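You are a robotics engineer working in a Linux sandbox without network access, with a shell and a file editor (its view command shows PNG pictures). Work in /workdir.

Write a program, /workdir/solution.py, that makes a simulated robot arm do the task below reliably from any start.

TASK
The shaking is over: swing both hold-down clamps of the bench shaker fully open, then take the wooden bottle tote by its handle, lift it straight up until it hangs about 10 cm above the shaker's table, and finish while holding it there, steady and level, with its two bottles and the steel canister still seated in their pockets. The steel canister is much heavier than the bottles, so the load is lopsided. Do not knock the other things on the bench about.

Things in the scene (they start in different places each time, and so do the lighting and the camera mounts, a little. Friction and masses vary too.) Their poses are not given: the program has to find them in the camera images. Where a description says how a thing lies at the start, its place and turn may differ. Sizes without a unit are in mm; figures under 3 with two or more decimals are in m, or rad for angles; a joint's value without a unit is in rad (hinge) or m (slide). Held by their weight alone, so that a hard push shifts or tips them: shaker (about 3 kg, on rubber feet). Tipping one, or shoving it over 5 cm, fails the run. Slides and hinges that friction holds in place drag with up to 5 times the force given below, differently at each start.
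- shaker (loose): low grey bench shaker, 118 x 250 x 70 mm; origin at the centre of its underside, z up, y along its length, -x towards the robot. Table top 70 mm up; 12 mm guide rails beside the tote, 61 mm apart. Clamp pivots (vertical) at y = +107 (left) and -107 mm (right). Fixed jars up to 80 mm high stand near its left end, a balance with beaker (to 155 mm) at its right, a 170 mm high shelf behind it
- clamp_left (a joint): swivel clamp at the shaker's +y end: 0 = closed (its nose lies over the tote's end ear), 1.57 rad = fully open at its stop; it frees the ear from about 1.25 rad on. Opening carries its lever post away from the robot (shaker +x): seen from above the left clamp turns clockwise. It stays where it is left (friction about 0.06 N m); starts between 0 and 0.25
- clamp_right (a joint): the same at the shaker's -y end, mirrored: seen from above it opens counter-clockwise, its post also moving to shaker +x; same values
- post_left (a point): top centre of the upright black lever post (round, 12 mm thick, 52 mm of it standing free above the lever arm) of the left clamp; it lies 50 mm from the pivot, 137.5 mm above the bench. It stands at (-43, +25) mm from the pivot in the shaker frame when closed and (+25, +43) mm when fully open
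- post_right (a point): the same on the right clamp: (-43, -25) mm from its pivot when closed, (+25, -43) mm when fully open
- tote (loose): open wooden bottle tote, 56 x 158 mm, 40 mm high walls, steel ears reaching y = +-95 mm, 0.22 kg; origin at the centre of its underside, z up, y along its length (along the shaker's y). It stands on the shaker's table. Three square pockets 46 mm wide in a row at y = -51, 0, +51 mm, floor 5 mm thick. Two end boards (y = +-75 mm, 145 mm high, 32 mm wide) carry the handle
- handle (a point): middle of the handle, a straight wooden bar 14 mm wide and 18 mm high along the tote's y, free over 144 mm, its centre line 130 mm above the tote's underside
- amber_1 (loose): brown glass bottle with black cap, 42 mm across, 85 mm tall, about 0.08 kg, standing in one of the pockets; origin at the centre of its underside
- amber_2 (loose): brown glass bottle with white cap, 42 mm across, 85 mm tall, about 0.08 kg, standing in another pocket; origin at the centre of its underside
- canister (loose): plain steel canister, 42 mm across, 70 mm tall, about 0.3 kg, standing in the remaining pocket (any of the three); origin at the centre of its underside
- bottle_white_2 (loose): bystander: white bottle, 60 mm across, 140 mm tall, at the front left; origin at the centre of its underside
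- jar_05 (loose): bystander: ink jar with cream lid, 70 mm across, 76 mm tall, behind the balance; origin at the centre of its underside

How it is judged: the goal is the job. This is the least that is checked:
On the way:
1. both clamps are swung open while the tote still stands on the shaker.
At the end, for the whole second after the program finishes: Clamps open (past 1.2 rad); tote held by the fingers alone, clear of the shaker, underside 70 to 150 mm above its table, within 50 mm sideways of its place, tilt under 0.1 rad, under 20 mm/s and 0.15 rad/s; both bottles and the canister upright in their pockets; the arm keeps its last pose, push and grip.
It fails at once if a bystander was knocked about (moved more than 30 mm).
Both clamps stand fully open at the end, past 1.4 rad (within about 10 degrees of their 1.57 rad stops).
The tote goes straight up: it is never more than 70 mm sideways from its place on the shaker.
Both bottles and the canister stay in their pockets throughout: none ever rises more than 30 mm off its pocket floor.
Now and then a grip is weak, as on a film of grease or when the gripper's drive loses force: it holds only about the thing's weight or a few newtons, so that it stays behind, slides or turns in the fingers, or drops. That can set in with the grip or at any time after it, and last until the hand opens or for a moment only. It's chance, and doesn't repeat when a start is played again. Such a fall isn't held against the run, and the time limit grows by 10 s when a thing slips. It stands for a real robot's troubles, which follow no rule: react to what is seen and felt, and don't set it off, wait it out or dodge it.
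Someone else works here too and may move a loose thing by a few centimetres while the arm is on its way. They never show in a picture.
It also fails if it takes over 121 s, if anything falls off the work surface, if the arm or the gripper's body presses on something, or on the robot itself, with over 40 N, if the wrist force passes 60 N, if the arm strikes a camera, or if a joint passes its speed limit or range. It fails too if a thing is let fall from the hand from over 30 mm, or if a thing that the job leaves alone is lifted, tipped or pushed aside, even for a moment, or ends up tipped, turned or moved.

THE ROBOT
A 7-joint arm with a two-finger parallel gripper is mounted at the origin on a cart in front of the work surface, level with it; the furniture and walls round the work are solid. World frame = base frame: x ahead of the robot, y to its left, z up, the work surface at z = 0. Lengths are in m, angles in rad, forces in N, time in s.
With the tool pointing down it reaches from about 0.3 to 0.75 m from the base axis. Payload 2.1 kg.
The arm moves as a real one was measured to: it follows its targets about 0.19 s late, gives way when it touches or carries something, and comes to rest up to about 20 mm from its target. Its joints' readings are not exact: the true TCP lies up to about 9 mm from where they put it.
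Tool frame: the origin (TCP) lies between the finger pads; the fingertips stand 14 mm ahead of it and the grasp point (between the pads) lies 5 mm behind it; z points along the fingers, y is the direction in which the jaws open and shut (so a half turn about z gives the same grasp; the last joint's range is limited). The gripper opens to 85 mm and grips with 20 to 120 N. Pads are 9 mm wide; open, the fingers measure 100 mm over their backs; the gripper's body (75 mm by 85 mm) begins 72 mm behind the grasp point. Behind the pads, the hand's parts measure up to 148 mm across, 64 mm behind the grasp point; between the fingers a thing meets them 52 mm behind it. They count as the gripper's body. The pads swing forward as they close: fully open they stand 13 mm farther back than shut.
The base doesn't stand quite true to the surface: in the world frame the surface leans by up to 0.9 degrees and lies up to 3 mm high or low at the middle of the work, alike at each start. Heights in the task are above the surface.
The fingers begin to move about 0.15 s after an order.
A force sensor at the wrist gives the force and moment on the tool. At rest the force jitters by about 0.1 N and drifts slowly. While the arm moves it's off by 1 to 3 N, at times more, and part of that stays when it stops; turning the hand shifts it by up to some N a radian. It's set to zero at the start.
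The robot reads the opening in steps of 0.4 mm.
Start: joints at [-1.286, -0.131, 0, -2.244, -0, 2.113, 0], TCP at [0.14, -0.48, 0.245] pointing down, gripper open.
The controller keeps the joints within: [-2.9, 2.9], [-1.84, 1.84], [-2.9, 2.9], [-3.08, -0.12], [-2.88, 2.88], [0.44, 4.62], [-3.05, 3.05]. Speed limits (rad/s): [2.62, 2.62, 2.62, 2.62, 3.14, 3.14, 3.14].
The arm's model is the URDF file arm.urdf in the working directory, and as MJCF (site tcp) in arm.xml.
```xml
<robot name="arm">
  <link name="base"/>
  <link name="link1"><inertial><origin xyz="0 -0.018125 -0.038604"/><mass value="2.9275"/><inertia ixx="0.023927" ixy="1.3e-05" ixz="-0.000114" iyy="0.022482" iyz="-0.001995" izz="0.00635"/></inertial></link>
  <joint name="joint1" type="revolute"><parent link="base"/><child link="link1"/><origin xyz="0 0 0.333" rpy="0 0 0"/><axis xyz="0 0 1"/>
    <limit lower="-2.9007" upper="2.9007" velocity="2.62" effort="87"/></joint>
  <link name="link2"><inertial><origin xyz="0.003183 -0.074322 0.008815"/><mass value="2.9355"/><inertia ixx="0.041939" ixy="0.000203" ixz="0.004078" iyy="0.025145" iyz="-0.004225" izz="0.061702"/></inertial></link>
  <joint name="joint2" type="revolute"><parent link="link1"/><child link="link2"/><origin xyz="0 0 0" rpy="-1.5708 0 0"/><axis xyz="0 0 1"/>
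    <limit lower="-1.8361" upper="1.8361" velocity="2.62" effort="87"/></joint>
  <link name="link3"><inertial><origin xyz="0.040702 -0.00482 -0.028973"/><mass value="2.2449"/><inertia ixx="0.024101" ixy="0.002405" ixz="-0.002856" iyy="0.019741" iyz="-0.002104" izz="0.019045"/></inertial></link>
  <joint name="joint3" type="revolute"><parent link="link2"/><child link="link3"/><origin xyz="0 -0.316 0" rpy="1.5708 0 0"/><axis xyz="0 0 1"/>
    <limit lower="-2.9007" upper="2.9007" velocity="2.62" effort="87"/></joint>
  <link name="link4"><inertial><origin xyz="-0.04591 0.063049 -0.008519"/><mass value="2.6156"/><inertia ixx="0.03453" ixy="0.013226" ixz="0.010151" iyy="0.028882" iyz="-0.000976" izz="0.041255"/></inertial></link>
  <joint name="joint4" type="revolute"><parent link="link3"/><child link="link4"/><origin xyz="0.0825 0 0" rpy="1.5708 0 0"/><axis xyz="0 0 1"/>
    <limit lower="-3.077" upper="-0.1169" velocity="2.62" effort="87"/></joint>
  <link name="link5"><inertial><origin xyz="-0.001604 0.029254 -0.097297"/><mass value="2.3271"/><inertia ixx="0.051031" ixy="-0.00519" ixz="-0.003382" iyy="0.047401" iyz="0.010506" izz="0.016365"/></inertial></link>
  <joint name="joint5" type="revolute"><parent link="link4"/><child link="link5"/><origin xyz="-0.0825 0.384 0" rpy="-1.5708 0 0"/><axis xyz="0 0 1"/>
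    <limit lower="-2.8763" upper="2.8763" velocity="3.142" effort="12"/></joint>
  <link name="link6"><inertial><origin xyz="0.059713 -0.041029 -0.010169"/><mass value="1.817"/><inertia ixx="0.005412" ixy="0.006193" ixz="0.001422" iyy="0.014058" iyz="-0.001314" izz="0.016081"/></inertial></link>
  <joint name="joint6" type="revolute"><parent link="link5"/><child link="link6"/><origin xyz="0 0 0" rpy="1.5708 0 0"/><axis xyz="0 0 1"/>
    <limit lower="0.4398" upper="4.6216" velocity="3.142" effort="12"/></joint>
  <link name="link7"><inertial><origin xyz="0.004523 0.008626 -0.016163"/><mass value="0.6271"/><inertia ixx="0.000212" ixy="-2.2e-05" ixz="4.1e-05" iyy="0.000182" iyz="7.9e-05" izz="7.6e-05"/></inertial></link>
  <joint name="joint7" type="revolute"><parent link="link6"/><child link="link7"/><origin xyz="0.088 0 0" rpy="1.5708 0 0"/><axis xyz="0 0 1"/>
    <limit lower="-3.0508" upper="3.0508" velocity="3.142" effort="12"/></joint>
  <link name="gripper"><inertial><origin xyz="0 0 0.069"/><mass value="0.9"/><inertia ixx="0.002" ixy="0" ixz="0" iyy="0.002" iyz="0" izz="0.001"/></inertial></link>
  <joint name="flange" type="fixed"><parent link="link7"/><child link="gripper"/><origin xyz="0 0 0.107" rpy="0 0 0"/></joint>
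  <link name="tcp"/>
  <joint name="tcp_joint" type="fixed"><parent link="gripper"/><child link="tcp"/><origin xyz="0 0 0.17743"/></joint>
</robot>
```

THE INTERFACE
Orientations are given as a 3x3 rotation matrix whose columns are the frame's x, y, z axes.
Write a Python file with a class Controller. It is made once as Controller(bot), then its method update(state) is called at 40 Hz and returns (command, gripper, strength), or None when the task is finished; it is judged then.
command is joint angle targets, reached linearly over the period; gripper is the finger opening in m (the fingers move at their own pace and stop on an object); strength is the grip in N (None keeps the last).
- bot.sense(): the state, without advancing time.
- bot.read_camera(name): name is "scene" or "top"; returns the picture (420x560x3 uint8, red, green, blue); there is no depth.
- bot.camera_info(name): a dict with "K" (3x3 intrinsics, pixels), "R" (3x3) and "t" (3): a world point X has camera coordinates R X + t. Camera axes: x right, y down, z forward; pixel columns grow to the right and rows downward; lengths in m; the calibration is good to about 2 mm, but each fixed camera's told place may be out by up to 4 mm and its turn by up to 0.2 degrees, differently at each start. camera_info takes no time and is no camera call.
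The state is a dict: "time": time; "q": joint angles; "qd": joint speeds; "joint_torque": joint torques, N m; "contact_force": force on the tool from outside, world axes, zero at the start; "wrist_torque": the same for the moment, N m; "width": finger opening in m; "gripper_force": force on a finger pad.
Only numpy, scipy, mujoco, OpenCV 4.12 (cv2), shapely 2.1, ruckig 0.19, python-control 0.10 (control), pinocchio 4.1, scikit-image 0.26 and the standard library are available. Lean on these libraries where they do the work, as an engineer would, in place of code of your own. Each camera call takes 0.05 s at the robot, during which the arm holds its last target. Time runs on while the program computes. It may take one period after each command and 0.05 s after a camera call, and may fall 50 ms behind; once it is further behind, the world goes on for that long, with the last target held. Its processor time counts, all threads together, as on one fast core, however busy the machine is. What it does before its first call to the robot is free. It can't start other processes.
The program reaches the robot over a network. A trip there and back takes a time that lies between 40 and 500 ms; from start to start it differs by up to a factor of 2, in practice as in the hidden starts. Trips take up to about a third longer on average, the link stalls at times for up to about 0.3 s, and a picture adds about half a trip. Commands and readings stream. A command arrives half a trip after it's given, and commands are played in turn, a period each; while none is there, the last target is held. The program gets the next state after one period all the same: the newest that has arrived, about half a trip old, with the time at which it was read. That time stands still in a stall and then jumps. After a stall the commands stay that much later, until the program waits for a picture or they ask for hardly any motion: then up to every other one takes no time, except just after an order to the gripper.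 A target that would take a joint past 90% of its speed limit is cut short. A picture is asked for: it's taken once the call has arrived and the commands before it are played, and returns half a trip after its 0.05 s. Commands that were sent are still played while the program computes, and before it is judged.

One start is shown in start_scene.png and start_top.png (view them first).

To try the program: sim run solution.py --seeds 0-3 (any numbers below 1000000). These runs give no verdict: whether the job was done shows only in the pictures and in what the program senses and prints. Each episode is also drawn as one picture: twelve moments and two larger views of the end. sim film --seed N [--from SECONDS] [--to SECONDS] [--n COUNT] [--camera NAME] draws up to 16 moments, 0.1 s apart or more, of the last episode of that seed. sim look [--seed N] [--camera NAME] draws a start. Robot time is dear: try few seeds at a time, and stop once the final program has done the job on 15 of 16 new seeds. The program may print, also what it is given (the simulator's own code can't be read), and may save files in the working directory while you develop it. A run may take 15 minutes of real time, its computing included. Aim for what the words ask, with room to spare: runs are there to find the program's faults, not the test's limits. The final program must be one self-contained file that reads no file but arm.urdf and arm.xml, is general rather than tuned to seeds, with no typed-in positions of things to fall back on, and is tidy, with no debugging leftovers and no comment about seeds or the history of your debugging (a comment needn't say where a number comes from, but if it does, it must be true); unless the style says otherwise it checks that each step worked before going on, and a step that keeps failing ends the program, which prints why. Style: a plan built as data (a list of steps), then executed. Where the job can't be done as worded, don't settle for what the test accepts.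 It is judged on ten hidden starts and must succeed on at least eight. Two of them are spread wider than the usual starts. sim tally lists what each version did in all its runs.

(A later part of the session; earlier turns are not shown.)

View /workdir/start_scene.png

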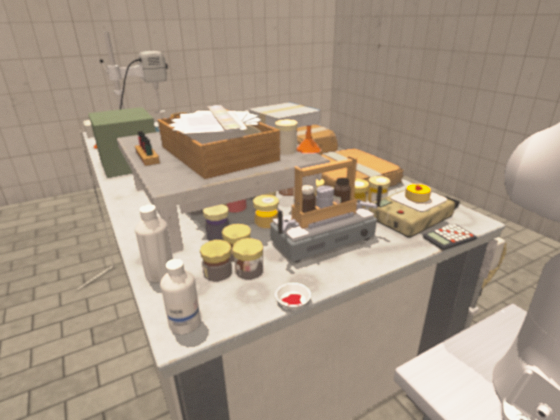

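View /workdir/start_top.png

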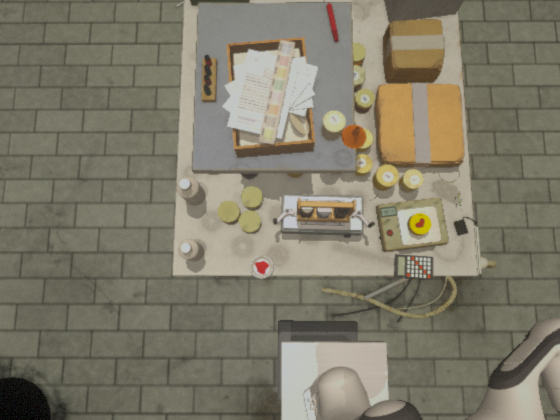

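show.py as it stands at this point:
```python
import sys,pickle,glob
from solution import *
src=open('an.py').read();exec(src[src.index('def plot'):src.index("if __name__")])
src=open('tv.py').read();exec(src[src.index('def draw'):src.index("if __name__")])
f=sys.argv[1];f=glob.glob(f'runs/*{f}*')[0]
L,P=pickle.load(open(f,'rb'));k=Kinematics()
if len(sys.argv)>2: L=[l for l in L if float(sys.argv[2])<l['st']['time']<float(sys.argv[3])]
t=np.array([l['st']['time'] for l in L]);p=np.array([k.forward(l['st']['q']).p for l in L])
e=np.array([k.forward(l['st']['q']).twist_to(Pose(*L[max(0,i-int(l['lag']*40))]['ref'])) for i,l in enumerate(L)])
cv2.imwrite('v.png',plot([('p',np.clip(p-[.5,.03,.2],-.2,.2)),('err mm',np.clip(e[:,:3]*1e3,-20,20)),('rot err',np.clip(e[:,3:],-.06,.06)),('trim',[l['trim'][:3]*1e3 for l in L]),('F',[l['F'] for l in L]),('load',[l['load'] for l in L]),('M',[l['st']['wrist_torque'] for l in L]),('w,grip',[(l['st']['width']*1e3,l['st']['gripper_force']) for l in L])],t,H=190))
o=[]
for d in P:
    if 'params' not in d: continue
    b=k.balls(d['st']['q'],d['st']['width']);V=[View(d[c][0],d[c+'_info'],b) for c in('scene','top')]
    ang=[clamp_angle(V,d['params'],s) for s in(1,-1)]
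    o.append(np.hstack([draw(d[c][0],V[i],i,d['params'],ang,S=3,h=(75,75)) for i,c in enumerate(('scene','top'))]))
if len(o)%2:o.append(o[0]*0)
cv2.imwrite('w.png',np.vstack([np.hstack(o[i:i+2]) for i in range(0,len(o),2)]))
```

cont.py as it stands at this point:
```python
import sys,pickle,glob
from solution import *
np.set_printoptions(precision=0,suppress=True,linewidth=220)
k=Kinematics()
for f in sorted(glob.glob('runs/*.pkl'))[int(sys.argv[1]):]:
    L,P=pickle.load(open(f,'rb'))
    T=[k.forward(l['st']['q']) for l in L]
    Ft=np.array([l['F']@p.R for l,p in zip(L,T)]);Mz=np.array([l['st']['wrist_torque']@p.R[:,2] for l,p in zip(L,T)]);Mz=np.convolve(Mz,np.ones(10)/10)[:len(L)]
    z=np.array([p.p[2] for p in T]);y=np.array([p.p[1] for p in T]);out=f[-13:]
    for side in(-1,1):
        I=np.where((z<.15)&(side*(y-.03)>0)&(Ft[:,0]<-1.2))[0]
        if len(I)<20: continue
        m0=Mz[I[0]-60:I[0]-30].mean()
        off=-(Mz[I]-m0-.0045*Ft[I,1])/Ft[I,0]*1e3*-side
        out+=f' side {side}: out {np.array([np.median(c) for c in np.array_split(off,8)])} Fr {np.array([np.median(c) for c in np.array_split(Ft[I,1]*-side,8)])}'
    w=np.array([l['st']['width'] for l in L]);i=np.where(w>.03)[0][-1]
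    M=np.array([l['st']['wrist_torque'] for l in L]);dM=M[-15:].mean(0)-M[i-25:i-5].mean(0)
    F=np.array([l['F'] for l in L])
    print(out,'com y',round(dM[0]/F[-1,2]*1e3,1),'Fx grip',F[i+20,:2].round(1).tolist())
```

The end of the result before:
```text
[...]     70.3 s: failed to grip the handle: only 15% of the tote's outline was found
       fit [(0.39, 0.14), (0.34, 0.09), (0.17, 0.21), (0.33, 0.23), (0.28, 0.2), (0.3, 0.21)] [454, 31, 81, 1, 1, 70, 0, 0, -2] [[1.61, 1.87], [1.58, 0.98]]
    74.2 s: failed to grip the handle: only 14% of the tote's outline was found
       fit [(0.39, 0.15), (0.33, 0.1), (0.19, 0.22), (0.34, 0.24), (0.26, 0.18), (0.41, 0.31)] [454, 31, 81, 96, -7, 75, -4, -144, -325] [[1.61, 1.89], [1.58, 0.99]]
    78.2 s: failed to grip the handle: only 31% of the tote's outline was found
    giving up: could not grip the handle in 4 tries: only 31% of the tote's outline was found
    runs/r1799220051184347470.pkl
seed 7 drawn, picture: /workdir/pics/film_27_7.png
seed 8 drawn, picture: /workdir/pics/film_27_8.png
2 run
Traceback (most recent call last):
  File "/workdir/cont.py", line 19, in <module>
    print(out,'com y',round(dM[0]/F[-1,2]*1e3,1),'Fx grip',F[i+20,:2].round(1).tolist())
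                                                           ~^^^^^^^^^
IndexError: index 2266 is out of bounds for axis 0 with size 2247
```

```bash
cd /workdir; sim film --seed 8 --from 57 --to 64 --n 16; python show.py 184347470 50 70; cp v.png v0.png; cp w.png w0.png; python show.py 362785400 55 95; python - <<'E'
import cv2,numpy as np
a=cv2.imread('/workdir/w0.png');b=cv2.imread('/workdir/w.png');cv2.imwrite('/workdir/w.png',np.vstack([a[1350:1800],b[1350:2700]]))
E
```

View /workdir/w.png

View /workdir/v.png

```text
picture: /workdir/pics/part_1_8.png
```

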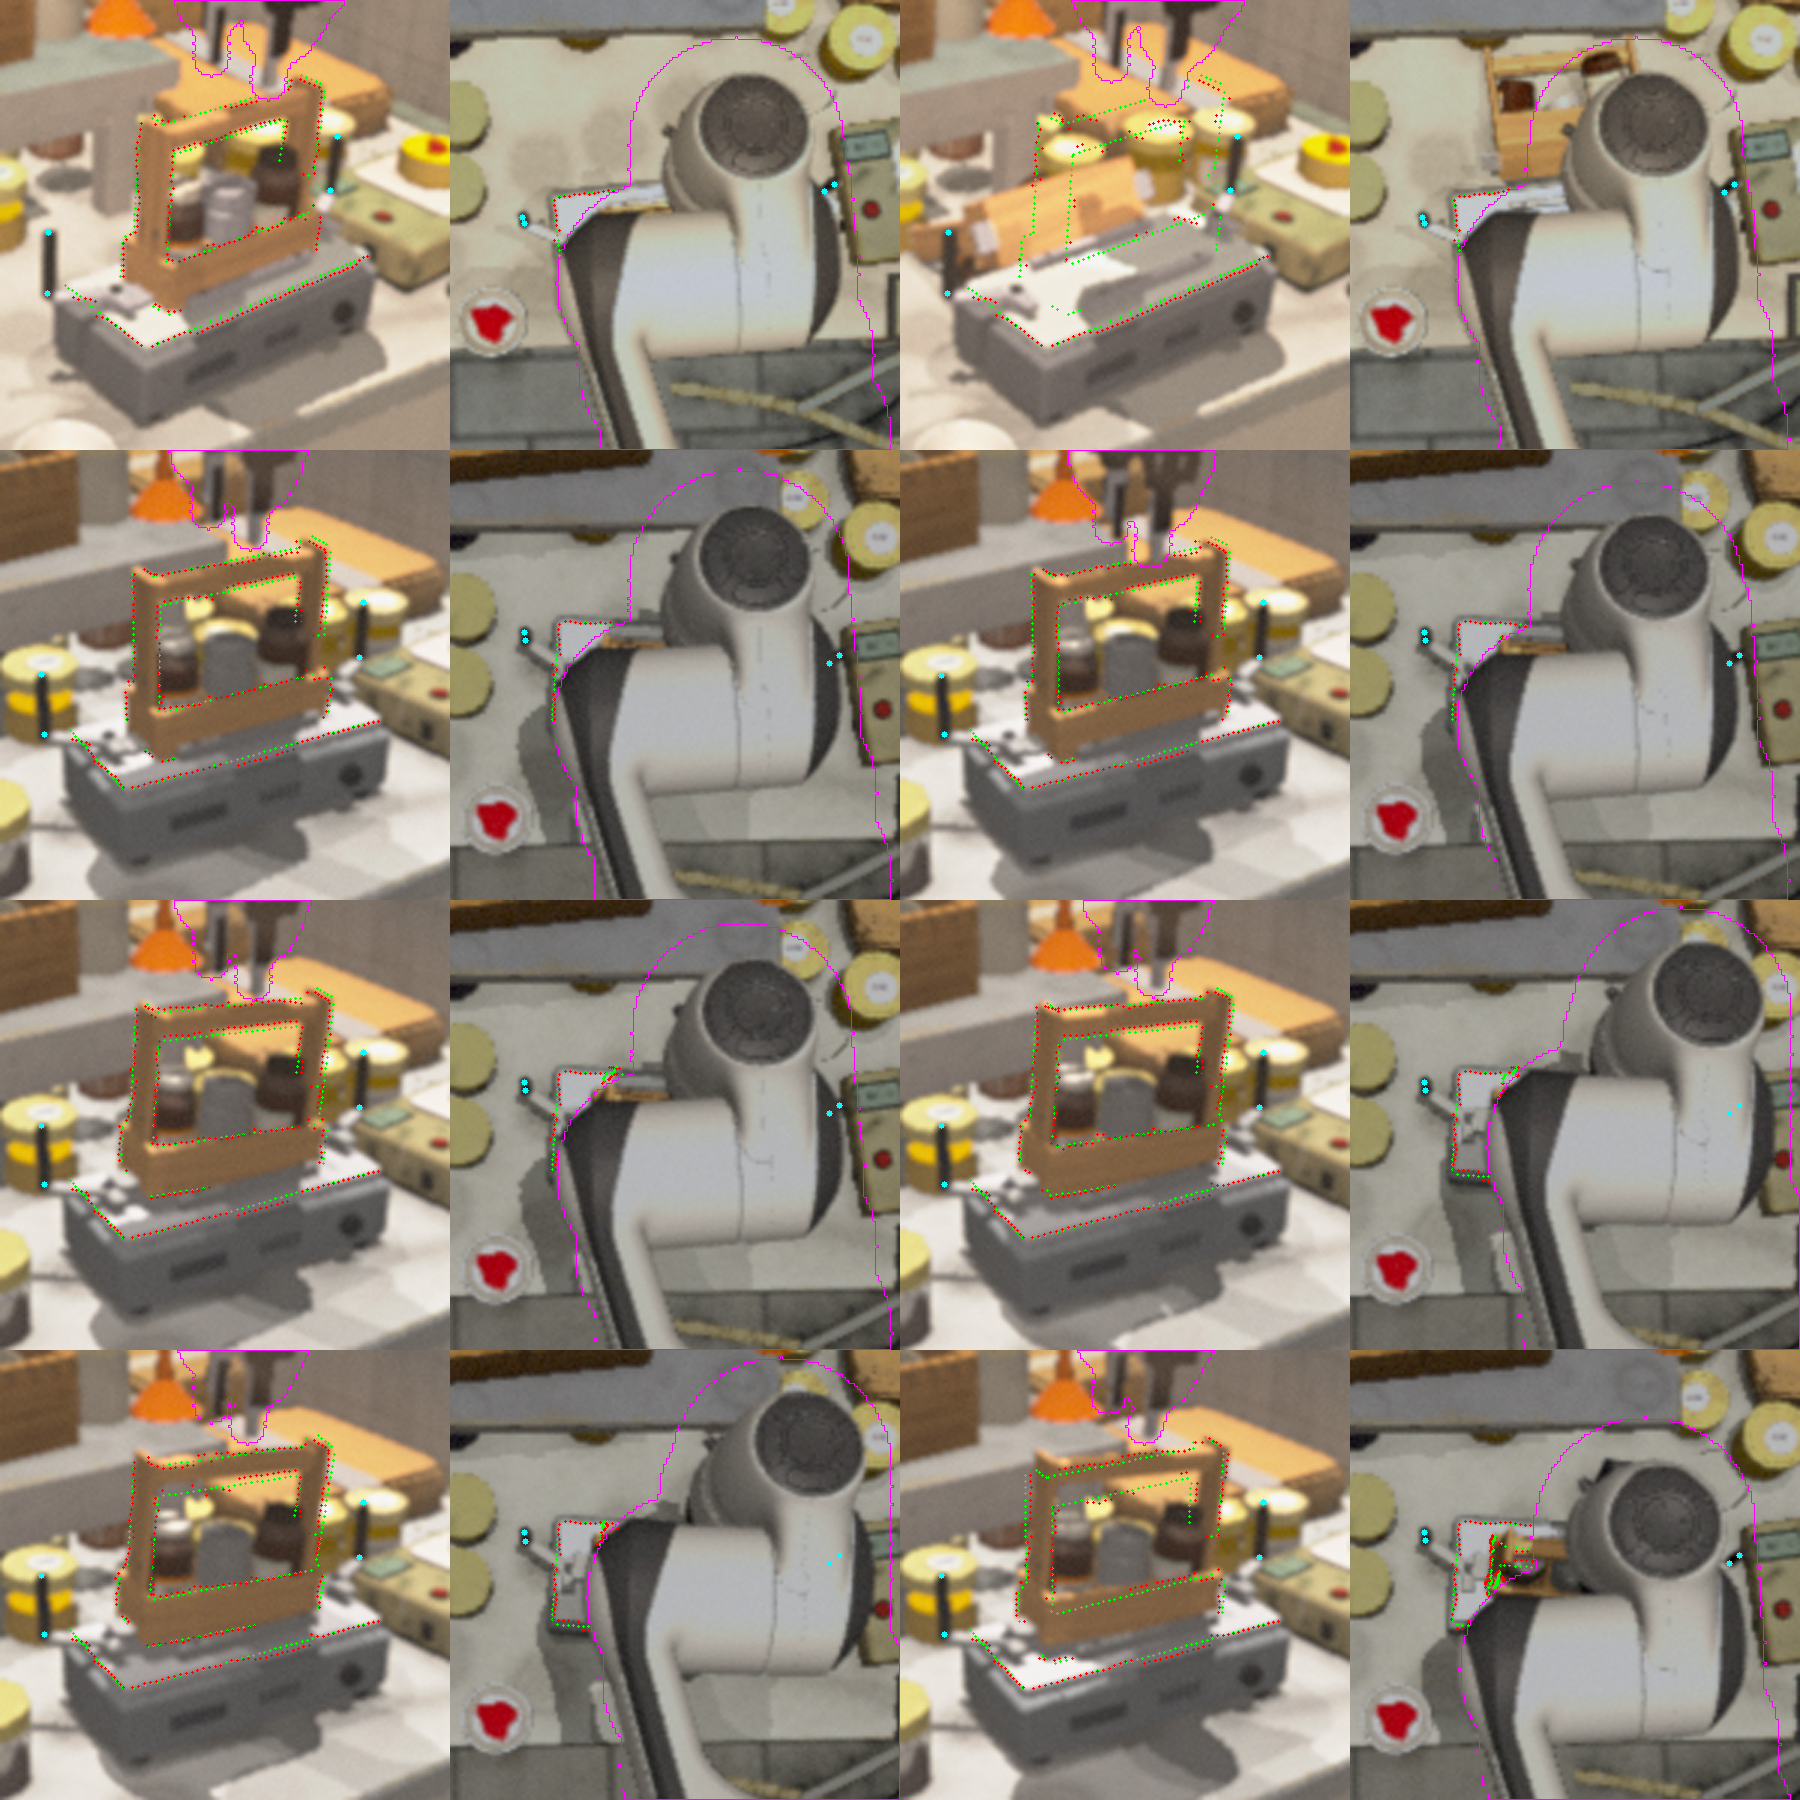

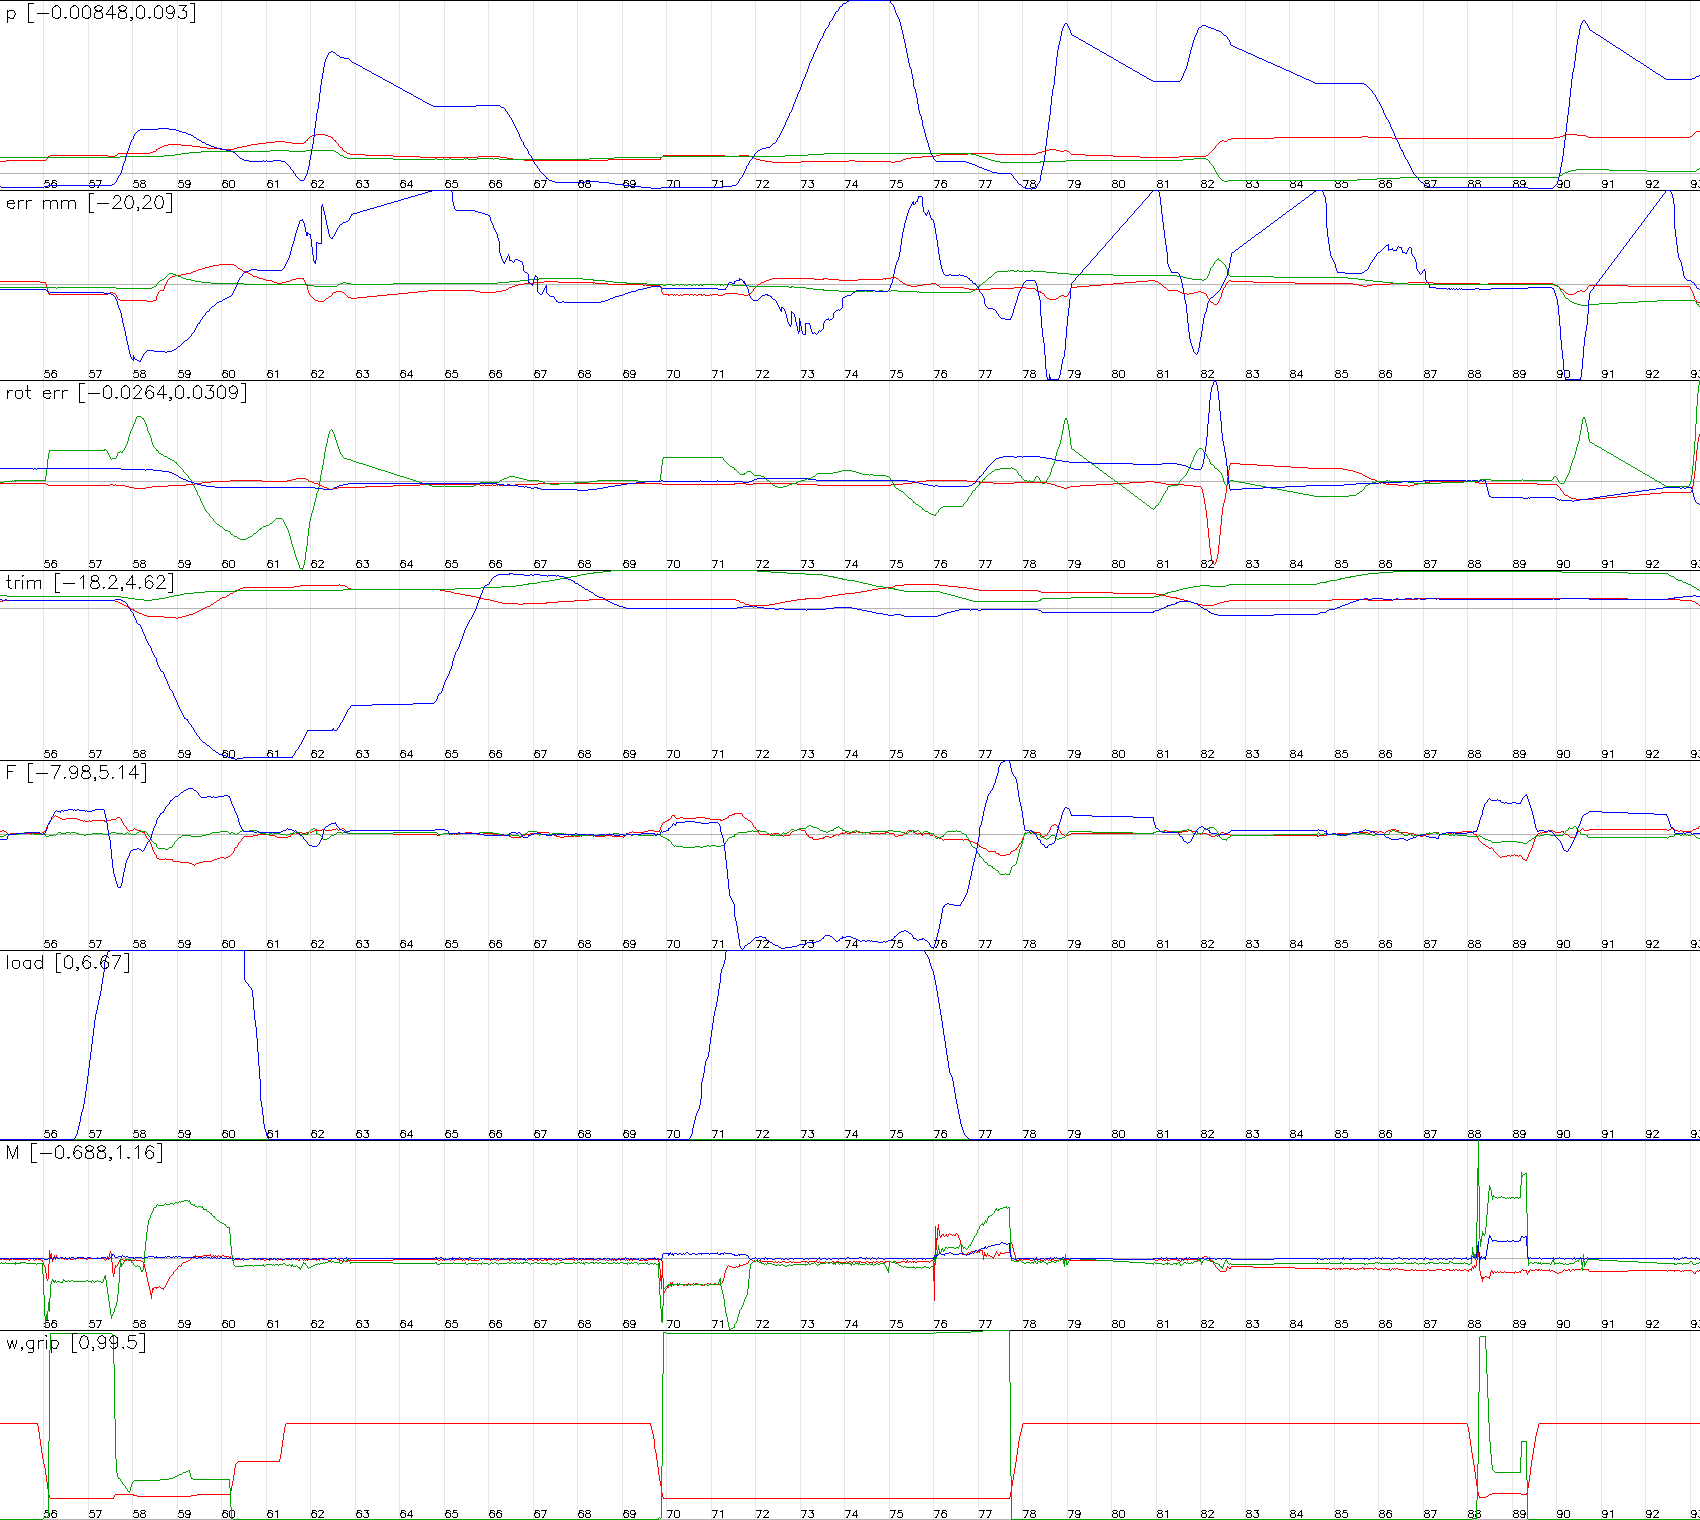

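```bash
cd /workdir; sed -i 's/F\[i+20,:2\]/F[min(i+20,len(F)-1),:2]/' cont.py; python cont.py -2; python show.py 362785400 12 46
```

View /workdir/v.png

```text
184347470.pkl side -1: out [2. 3. 3. 3. 3. 6. 4. 3.] Fr [-0.  0.  1.  2.  4.  4.  4.  5.] side 1: out [  5.   6.   1.  -5. -12. -17.  -6.  -3.] Fr [-0.  1.  3.  4.  5.  5.  5.  6.] com y -1.7 Fx grip [-0.1, -0.1]
362785400.pkl side -1: out [-0.  2.  0. -0. -4. -4. -4. -5.] Fr [-1.  1.  3.  4.  5.  6.  7.  7.] side 1: out [ -5.  -4.  -5.  -9. -11. -12. -11. -10.] Fr [-1.  1.  5.  6.  7.  7.  8.  8.] com y 3.5 Fx grip [0.1, -0.0]
```

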